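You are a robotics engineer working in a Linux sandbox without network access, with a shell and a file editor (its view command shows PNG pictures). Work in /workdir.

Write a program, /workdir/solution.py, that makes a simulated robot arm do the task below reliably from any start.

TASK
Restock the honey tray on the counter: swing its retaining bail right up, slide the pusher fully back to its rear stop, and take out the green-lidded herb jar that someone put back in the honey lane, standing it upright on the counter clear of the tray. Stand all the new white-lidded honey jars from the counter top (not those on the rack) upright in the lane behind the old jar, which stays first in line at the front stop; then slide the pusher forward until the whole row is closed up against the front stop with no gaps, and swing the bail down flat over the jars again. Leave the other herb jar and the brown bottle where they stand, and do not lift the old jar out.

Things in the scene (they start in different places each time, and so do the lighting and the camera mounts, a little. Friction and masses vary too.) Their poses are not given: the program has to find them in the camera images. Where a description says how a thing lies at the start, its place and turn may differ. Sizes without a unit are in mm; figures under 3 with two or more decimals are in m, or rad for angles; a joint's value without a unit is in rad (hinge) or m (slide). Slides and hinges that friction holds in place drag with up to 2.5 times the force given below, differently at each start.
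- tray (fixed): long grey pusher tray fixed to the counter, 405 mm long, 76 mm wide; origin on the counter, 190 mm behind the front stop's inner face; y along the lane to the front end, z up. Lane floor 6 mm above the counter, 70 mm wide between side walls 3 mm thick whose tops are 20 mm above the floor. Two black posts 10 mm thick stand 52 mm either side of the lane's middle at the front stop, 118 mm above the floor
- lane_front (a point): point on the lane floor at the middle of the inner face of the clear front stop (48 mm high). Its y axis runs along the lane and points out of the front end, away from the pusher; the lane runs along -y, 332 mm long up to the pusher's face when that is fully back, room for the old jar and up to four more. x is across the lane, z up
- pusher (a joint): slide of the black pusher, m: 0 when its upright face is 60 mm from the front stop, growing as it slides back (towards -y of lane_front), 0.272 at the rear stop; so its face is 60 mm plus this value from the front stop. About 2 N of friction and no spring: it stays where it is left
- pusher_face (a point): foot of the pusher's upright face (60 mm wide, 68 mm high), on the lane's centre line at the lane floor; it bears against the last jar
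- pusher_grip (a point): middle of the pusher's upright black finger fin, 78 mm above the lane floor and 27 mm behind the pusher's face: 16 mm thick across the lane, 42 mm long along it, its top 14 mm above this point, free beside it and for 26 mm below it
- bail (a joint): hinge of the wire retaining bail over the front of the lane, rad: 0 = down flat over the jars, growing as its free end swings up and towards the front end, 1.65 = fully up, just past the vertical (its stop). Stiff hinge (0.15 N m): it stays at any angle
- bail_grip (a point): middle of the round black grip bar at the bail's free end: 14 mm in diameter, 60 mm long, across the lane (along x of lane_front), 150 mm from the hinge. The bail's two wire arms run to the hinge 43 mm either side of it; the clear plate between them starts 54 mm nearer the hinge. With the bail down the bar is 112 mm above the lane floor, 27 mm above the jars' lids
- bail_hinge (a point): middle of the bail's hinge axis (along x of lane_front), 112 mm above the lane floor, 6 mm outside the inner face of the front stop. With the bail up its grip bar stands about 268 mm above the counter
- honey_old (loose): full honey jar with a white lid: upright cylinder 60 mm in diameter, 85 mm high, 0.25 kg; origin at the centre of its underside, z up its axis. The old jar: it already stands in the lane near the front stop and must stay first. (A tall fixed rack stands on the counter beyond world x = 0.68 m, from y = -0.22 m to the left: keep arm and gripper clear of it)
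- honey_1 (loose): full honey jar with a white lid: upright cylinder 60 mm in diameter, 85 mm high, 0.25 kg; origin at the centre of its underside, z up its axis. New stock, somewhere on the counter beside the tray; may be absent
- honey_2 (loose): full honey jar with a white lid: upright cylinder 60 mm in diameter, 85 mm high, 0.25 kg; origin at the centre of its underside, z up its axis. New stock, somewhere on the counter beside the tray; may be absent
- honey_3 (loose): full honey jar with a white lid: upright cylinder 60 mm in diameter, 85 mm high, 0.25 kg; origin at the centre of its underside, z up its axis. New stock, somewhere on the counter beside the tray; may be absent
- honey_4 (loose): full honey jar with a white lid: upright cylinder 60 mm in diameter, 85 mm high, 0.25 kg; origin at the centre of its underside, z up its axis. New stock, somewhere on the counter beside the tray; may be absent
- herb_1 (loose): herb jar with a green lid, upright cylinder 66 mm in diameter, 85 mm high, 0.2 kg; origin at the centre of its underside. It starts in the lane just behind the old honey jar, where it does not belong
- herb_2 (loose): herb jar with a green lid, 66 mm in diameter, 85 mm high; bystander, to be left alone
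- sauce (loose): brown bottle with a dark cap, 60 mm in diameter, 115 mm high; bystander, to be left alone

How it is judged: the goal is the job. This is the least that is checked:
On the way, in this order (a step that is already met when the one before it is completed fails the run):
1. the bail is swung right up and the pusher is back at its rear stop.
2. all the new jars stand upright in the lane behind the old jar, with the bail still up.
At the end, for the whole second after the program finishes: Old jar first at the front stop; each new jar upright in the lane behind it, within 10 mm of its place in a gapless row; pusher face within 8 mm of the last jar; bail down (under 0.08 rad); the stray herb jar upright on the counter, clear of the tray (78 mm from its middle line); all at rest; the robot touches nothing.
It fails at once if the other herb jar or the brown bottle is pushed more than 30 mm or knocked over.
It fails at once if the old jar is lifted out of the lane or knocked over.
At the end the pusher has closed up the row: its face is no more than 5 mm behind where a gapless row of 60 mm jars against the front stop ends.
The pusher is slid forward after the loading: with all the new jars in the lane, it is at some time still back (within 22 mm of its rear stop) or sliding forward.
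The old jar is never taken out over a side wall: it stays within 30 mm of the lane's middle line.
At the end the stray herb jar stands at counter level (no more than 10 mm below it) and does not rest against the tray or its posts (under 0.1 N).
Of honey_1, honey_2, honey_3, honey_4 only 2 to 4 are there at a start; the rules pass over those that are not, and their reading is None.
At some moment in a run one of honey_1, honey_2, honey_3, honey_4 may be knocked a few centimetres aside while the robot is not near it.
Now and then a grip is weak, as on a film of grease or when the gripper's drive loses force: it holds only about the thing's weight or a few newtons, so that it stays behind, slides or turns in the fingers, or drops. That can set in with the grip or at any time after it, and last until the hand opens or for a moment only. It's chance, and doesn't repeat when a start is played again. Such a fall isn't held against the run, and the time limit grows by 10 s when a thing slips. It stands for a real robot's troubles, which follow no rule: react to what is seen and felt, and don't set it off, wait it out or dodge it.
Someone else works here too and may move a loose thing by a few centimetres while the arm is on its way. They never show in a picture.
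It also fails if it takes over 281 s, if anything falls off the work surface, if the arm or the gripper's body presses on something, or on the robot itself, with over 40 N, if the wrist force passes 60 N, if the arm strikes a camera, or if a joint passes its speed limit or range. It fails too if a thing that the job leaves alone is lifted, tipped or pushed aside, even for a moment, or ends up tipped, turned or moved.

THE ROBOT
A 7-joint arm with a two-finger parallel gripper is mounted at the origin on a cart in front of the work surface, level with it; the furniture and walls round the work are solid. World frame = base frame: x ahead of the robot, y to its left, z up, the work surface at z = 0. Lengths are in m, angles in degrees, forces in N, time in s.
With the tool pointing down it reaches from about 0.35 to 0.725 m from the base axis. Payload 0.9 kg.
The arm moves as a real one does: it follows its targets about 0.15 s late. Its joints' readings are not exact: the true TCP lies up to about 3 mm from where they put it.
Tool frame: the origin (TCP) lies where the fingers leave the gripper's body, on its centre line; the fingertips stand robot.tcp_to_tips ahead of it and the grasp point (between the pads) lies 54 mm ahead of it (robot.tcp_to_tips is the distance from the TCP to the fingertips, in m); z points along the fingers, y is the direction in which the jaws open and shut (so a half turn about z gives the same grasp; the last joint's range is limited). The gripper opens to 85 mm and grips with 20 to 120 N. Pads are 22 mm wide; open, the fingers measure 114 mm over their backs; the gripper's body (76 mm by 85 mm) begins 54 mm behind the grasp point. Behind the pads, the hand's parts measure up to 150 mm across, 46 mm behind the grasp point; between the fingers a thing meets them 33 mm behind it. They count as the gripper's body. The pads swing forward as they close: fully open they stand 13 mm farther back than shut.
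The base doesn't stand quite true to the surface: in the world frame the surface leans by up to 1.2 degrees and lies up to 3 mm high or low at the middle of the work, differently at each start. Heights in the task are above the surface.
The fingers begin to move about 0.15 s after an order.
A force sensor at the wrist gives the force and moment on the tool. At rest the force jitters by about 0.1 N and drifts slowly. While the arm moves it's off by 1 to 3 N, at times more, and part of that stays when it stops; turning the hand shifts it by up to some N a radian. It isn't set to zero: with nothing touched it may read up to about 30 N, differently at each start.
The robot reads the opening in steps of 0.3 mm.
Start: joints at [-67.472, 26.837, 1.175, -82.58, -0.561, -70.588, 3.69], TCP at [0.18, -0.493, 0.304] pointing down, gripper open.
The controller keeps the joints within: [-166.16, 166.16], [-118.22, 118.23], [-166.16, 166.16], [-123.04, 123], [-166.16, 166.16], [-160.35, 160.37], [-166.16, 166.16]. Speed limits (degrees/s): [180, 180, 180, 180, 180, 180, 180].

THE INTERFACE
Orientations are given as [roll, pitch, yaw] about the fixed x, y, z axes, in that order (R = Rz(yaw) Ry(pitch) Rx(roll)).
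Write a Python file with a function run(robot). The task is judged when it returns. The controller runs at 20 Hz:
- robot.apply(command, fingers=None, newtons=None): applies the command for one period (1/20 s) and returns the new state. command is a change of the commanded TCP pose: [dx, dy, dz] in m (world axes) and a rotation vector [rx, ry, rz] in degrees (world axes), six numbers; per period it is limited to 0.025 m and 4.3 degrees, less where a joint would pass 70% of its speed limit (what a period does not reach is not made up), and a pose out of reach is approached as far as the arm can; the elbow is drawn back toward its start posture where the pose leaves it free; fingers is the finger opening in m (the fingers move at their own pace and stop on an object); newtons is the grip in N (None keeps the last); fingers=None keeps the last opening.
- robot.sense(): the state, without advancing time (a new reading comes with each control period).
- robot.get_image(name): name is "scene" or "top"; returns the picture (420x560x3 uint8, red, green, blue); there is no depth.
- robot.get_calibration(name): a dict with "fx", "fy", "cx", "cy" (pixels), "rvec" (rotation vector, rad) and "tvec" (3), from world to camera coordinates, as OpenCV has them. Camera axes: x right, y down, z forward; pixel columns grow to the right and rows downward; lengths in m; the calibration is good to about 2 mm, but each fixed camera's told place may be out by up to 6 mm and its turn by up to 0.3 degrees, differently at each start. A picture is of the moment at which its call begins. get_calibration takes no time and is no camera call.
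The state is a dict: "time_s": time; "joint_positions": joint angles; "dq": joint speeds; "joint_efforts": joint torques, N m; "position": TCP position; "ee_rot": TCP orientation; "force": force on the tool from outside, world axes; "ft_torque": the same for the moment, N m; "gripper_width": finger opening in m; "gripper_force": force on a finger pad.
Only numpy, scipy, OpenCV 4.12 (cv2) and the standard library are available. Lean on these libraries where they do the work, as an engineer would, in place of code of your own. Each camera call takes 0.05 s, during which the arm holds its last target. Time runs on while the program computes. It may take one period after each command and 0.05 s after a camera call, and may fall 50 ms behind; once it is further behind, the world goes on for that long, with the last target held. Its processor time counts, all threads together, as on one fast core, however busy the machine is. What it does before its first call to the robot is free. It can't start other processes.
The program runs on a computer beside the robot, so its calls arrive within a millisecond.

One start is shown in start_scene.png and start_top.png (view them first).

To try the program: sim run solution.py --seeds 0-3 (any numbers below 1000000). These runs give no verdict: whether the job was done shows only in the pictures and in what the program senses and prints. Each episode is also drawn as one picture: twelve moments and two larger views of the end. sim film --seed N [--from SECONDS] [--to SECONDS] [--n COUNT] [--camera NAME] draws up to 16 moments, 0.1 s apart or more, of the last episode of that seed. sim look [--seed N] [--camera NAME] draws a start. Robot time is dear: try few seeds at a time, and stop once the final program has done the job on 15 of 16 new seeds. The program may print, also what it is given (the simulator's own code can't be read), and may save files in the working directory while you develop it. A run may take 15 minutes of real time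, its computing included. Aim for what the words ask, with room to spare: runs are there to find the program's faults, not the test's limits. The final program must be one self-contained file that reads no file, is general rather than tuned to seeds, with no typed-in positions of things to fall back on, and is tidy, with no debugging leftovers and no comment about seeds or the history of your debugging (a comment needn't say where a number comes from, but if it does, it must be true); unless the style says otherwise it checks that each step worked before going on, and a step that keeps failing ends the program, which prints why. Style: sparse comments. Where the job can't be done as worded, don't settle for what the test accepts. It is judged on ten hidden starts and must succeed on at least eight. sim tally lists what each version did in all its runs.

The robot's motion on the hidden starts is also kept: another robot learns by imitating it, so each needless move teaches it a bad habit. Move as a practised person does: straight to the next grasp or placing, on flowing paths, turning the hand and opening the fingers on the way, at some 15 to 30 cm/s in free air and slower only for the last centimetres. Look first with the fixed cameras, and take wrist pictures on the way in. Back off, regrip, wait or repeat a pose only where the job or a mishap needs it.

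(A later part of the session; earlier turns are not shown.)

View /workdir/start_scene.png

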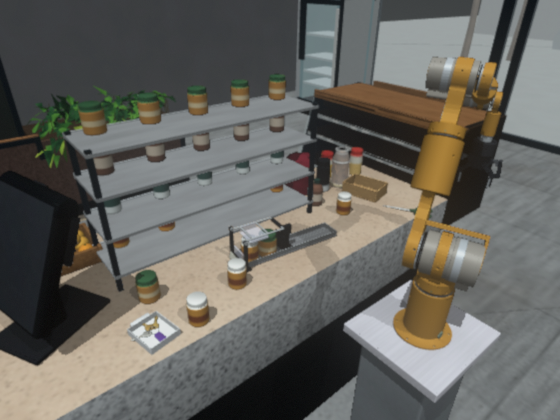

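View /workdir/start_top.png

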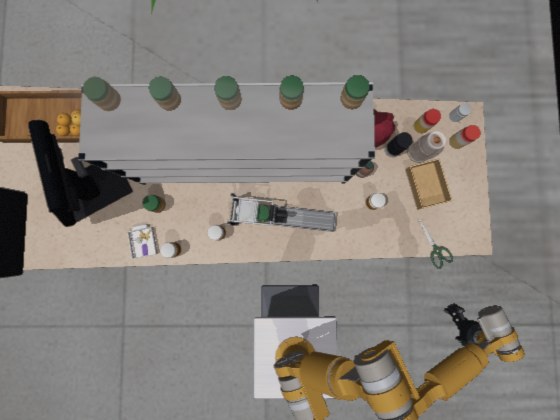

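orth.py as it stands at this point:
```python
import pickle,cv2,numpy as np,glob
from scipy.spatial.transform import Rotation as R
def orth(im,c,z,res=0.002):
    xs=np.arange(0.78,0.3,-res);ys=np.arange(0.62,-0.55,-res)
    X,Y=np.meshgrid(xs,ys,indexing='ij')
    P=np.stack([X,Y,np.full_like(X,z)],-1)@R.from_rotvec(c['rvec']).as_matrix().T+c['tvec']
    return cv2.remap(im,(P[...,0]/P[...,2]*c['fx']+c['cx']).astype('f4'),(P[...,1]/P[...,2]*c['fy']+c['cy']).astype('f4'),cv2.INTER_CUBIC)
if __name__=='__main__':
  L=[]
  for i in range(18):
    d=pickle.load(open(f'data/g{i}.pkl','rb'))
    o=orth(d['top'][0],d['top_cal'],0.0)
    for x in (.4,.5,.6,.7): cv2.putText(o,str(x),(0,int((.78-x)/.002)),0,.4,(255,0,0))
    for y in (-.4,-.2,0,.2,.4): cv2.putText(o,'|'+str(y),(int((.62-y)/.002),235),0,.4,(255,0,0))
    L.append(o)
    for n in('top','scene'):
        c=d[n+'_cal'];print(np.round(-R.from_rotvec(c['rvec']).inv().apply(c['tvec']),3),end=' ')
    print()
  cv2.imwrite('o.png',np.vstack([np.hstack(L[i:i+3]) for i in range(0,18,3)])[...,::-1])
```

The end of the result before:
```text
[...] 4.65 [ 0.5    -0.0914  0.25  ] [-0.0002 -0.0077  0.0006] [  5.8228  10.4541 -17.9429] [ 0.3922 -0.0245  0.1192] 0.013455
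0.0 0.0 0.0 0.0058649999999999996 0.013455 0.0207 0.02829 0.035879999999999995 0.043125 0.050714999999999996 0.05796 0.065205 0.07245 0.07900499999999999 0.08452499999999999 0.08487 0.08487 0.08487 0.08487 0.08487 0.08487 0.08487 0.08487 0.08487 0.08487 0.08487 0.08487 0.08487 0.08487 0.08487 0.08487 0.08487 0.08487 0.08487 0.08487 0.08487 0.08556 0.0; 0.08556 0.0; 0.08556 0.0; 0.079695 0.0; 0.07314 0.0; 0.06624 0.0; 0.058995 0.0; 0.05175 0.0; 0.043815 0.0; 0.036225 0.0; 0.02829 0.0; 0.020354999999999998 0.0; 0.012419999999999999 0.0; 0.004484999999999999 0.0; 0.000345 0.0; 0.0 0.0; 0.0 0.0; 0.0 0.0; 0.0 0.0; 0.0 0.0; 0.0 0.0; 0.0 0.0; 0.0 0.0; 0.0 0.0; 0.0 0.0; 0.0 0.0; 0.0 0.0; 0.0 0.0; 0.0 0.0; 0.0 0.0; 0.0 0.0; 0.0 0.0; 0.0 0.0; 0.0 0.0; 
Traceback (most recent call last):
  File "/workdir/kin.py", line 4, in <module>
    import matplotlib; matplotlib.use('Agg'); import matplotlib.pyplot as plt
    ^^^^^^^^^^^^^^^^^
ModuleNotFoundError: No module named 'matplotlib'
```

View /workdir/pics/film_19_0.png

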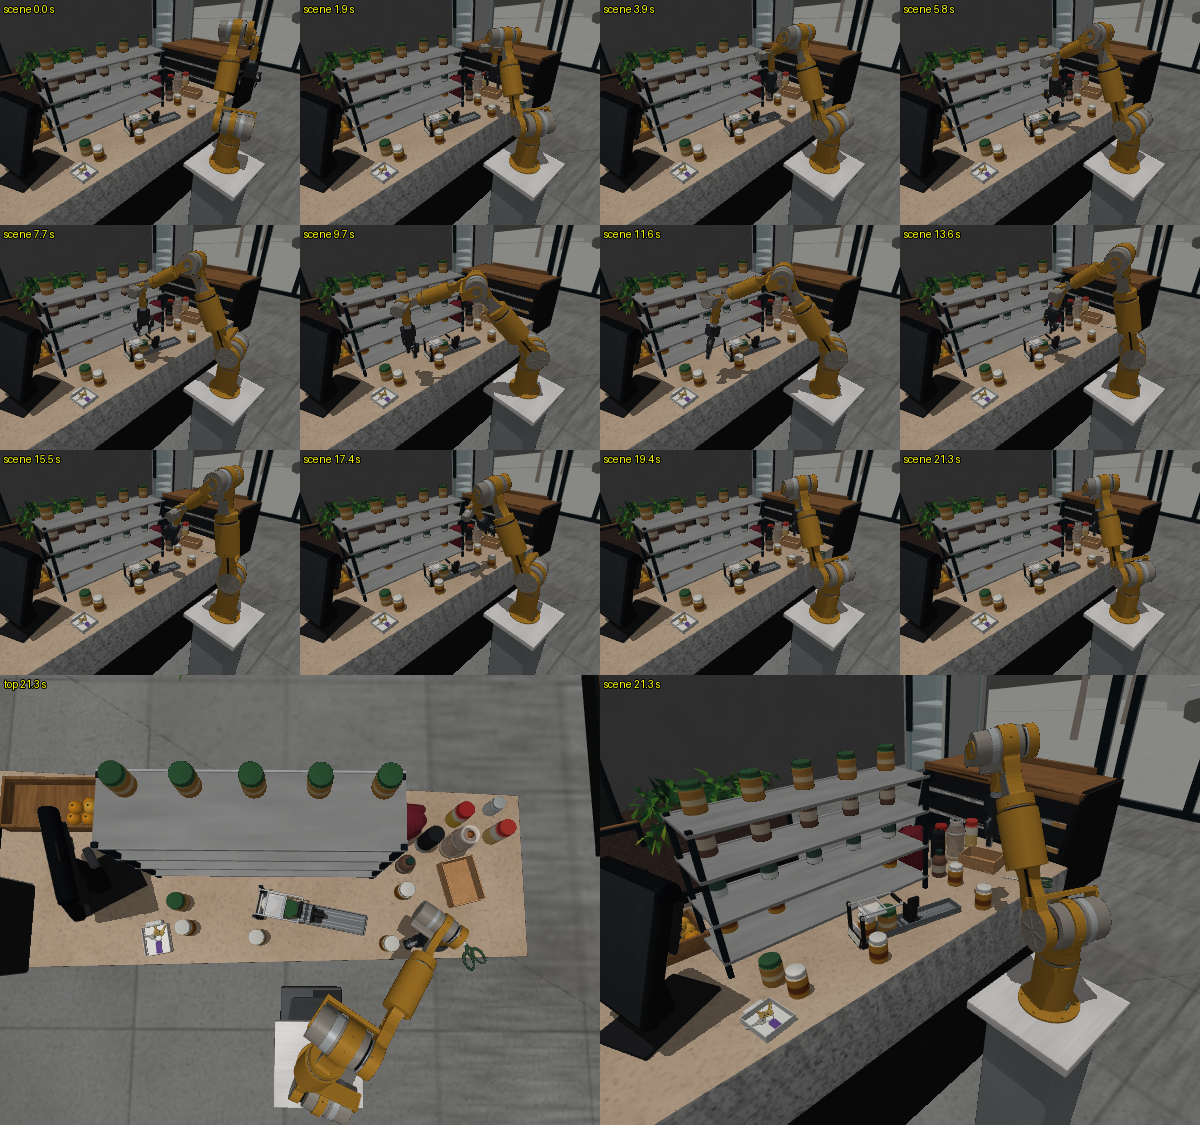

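```bash
cd /workdir; cat > v1.py <<'E'
import pickle,numpy as np,cv2
from scipy.spatial.transform import Rotation as R
from orth import orth
np.set_printoptions(precision=3,suppress=True,linewidth=160)
L=[]
for i in (0,4,6,7,9,11,13,16):
    d=pickle.load(open(f'data/g{i}.pkl','rb'))
    row=[]
    for n,sl in (('top',np.s_[150:280,130:410]),('scene',np.s_[170:350,120:400])):
        im=d[n][0][sl].astype('f4')+4
        lg=np.log(im)
        a=lg[...,0]-lg[...,2]; b=lg[...,1]-(lg[...,0]+lg[...,2])/2
        row.append(np.hstack([d[n][0][sl],cv2.applyColorMap(np.clip(a*250+60,0,255).astype('u1'),cv2.COLORMAP_TURBO)[...,::-1]]))
    L.append(np.vstack(row))
cv2.imwrite('o.png',cv2.resize(np.vstack([np.hstack(L[i:i+2]) for i in range(0,8,2)]),None,fx=1.6,fy=1.6,interpolation=cv2.INTER_CUBIC)[...,::-1])
log,ims,ct,cs=pickle.load(open('ex.pkl','rb'))
def fk(q):
    r=R.identity();p=np.array([0,0,.2548]);P=[p];Rs=[]
    off={0:(0,.0708,0),2:(0,0,.4408),3:(0,-.0562,0),4:(0,0,.3432),5:(0,-.0438,0),6:(0,0,.2298)}
    for i,(a,s) in enumerate(zip('zyzyzyz',(1,1,1,-1,1,-1,1))):
        r=r*R.from_euler(a,s*q[i],degrees=True)
        if i in off: p=p+r.apply(off[i]);P.append(p);Rs.append(r)
    return np.array(P),Rs
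def pr(c,P):
    P=np.atleast_2d(P)@R.from_rotvec(c['rvec']).as_matrix().T+c['tvec'];return np.c_[P[:,0]/P[:,2]*c['fx']+c['cx'],P[:,1]/P[:,2]*c['fy']+c['cy']]
L=[]
for k in (1,2,3):
  s=ims[k][0];P,Rs=fk(s['joint_positions']);print(P[-1]-s['position'])
  row=[]
  for im,c in((ims[k][1],ct),(ims[k][2],cs)):
    im=cv2.resize(im,None,fx=4,fy=4,interpolation=cv2.INTER_CUBIC)
    def pl(Q,col): cv2.polylines(im,[((pr(c,Q)+.5)*4-.5).astype('i4')],False,col,1)
    pl(P,(255,0,0))
    t=np.linspace(0,6.3,30)
    for y in (-.03,.08): pl(P[4]+Rs[3].apply(np.c_[.04*np.cos(t),y+0*t,.04*np.sin(t)]),(0,0,255))
    for y in (-.22,.52):
      pl([[.68,y,0],[.68,y,.5]],(0,255,0))
    for z in np.arange(0,.51,.1): pl([[.68,-.22,z],[.68,.52,z]],(0,255,0))
    u=(pr(c,P[4])[0]*4).astype(int); row.append(im[max(u[1]-300,0):,max(u[0]-400,0):][:620,:800])
  L.append(np.hstack(row))
cv2.imwrite('o2.png',np.vstack(L)[...,::-1])
E
python3 v1.py
```

View /workdir/o.png

View /workdir/o2.png

```text
[ 0.  0. -0.]
[ 0.  0. -0.]
[ 0.  0. -0.]
```

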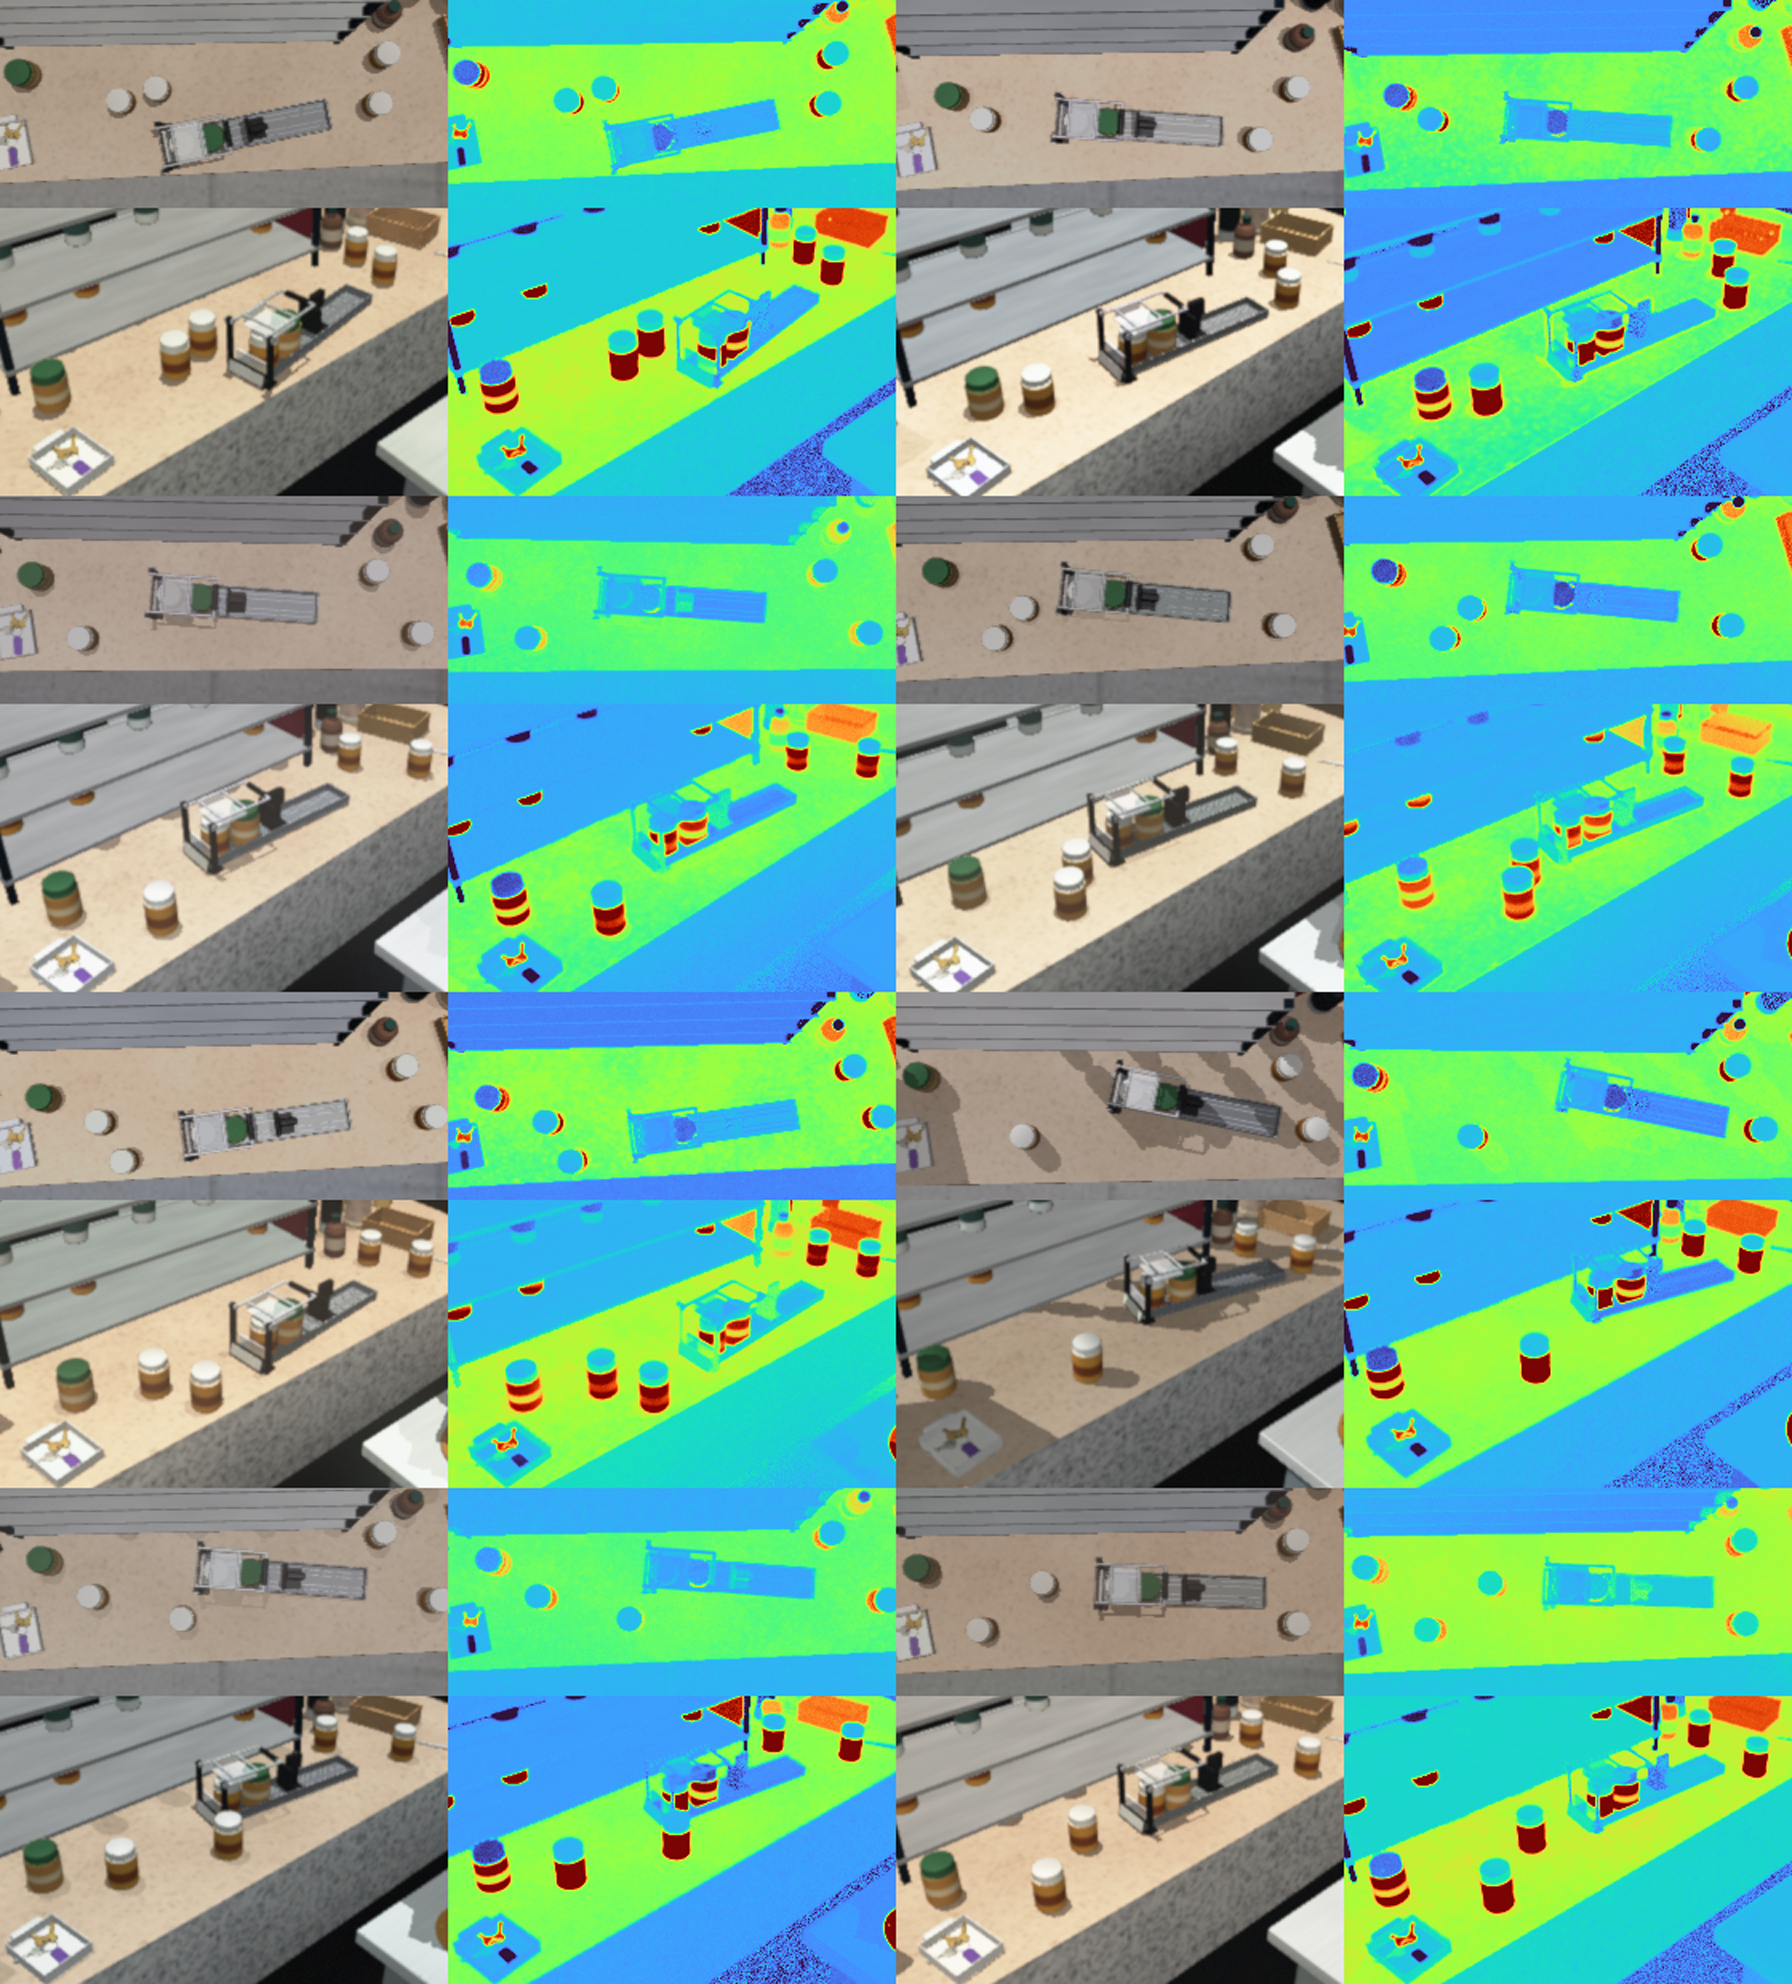

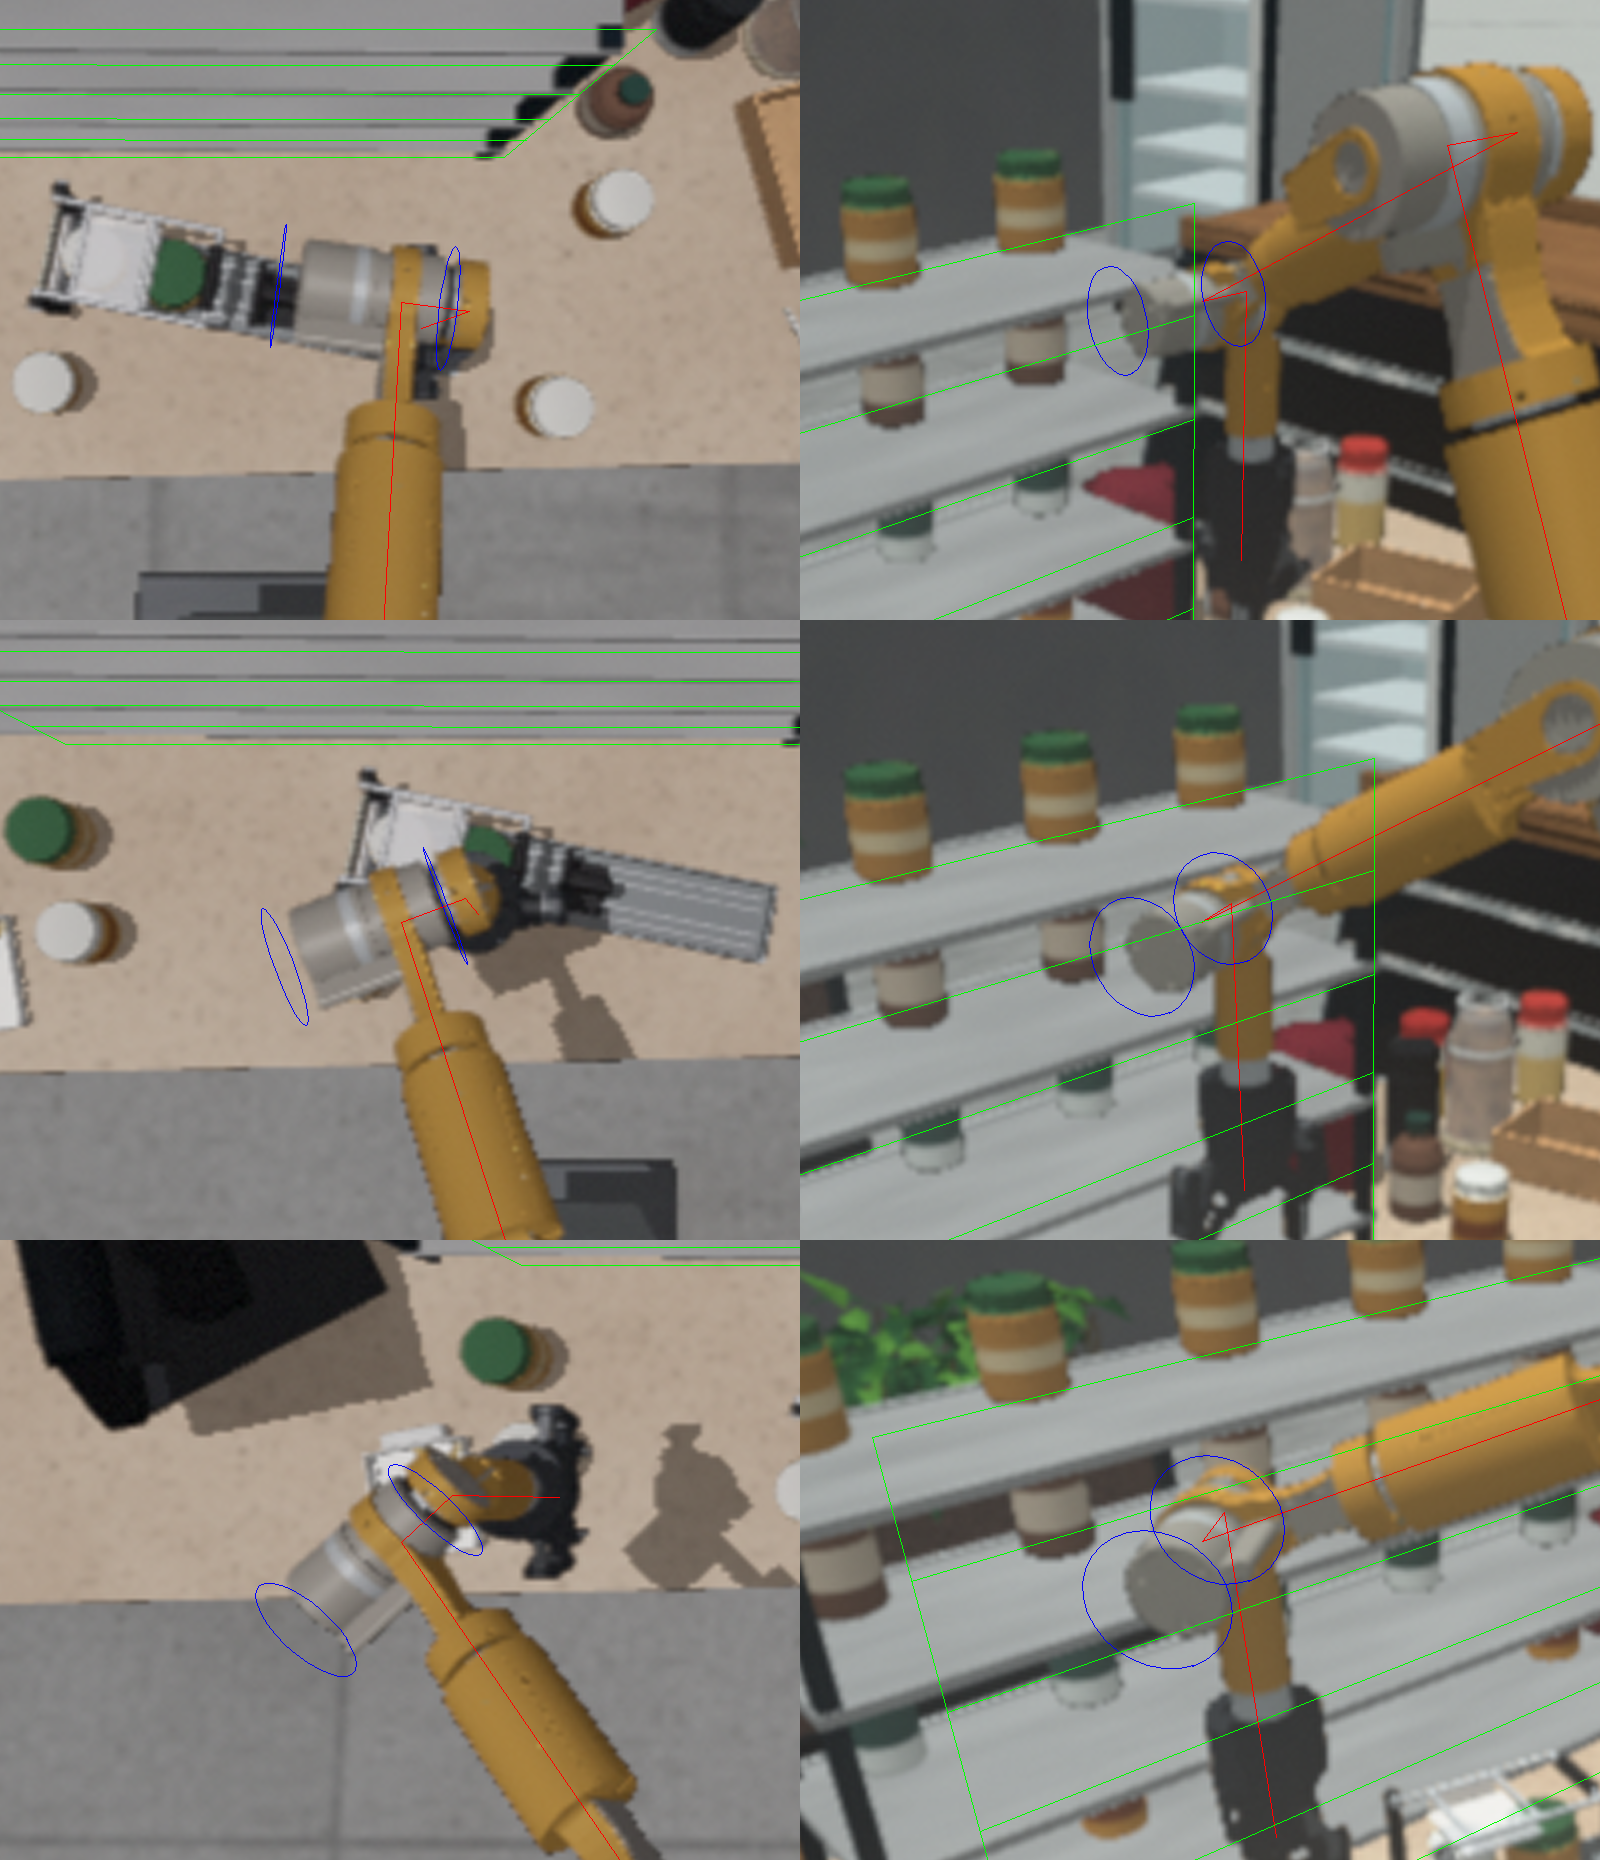

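```bash
cd /workdir; cat > v2.py <<'E'
import pickle,numpy as np,cv2
from scipy.spatial.transform import Rotation as R
from scipy.optimize import minimize
np.set_printoptions(precision=4,suppress=True,linewidth=160)
def pr(c,P):
    P=P@R.from_rotvec(c['rvec']).as_matrix().T+c['tvec'];return np.stack([P[...,0]/P[...,2]*c['fx']+c['cx'],P[...,1]/P[...,2]*c['fy']+c['cy']],-1).astype('f4')
def sm(im,uv,i=cv2.INTER_LINEAR): return cv2.remap(im,uv if uv.ndim==3 else uv[None],None,i)
def W(p,s,t,z):
    s,t,z=np.broadcast_arrays(s,t,z)
    return np.stack([p[0]-s*np.cos(p[2])+t*np.sin(p[2]),p[1]-s*np.sin(p[2])-t*np.cos(p[2]),z],-1)
acc={};jar=[]
for i in range(18):
    d=pickle.load(open(f'data/g{i}.pkl','rb'));c=d['top_cal'];im=np.mean(d['top'],0).astype('f4')
    w=np.log((im[...,0]+4)/(im[...,2]+4))
    X,Y=np.meshgrid(np.arange(.38,.66,.004),np.arange(-.4,.45,.004),indexing='ij')
    o=sm(w,pr(c,np.stack([X,Y,0*X+.026],-1)));m=np.median(o)
    k=cv2.morphologyEx((o<m-.15).astype('u1'),cv2.MORPH_OPEN,np.ones((7,7)))
    n,l,st,_=cv2.connectedComponentsWithStats(k);j=1+st[1:,4].argmax()
    P=np.c_[X[l==j],Y[l==j]];u=np.linalg.svd(P-P.mean(0),full_matrices=False)[2][0];u*=np.sign(u[1])
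    p=np.r_[P.mean(0)+u*(((P-P.mean(0))@u).min()+.39),np.arctan2(u[1],u[0])]
    s=np.linspace(.25,.38,30);t=np.linspace(-.03,.03,15)
    f=lambda *a: sm(w,pr(c,W(*a))).mean()
    def sc(p):
        p=p*[.001,.001,.005]
        e=.003
        v=sum(f(p,s,g*(.038+e),.02)-f(p,s,g*(.038-e),.02) for g in(1,-1))+f(p,.39+e,t,.026)-f(p,.39-e,t,.026)
        v+=sum(f(p,s-.23,g*(.046+e),.118)-f(p,s-.23,g*(.046-e),.118) for g in(1,-1))
        return -v
    p0=p/[.001,.001,.005]
    p=minimize(sc,p0,method='Nelder-Mead',options=dict(initial_simplex=p0+np.r_[np.zeros((1,3)),3*np.eye(3)],xatol=.05)).x*[.001,.001,.005]
    print(i,p[:2],np.degrees(p[2]))
    S,T=np.meshgrid(np.arange(-.05,.43,.0004),np.arange(-.08,.08,.0004))
    for z in(.026,.118): acc.setdefault(z,[]).append(sm(im,pr(c,W(p,S,T,z)),cv2.INTER_CUBIC))
    acc.setdefault('p',[]).append(cv2.resize(sm(im,pr(c,W(p,S,T,.09)),cv2.INTER_CUBIC),None,fx=1/3,fy=1/3))
o=np.vstack([np.mean(acc[z],0) for z in(.026,.118)]+[np.hstack(acc['p'][i:i+3]) for i in range(0,18,3)]).clip(0,255).astype('u1')
for s in range(-40,430,20):
    x=int((s+50)/.4);cv2.line(o,(x,380),(x,420),(255,0,0));cv2.putText(o,str(s),(x,375),0,.4,(255,0,0))
for t in range(-60,61,10):
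  for b in(0,400): y=int((t+80)/.4)+b;cv2.line(o,(0,y),(60,y),(255,0,0));cv2.line(o,(1130,y),(1200,y),(255,0,0))
cv2.imwrite('o.png',o[...,::-1])
E
python3 v2.py
```

View /workdir/o.png

```text
0 [0.431  0.2229] 99.91536581327128
1 [0.5797 0.2102] 78.50221501363671
2 [0.5514 0.1948] 80.51218714743274
3 [0.4307 0.1388] 92.37539503228493
4 [0.5142 0.2315] 84.71808823112109
5 [0.5263 0.1087] 79.87444365436986
6 [0.5446 0.2433] 86.88016769162394
7 [0.558  0.1934] 84.02916408514918
8 [0.5266 0.1495] 95.87472143665633
9 [0.459  0.1678] 96.30873132773199
10 [0.5271 0.1876] 85.0267571267431
11 [0.5948 0.0949] 75.69759509552057
12 [0.5663 0.1746] 82.82499281672989
13 [0.5706 0.1492] 87.35326347285786
14 [0.4504 0.0967] 98.60936949993896
15 [0.5589 0.2483] 79.53961850657413
16 [0.5434 0.1418] 86.80582728837317
17 [0.4751 0.173 ] 86.45113879526832
```

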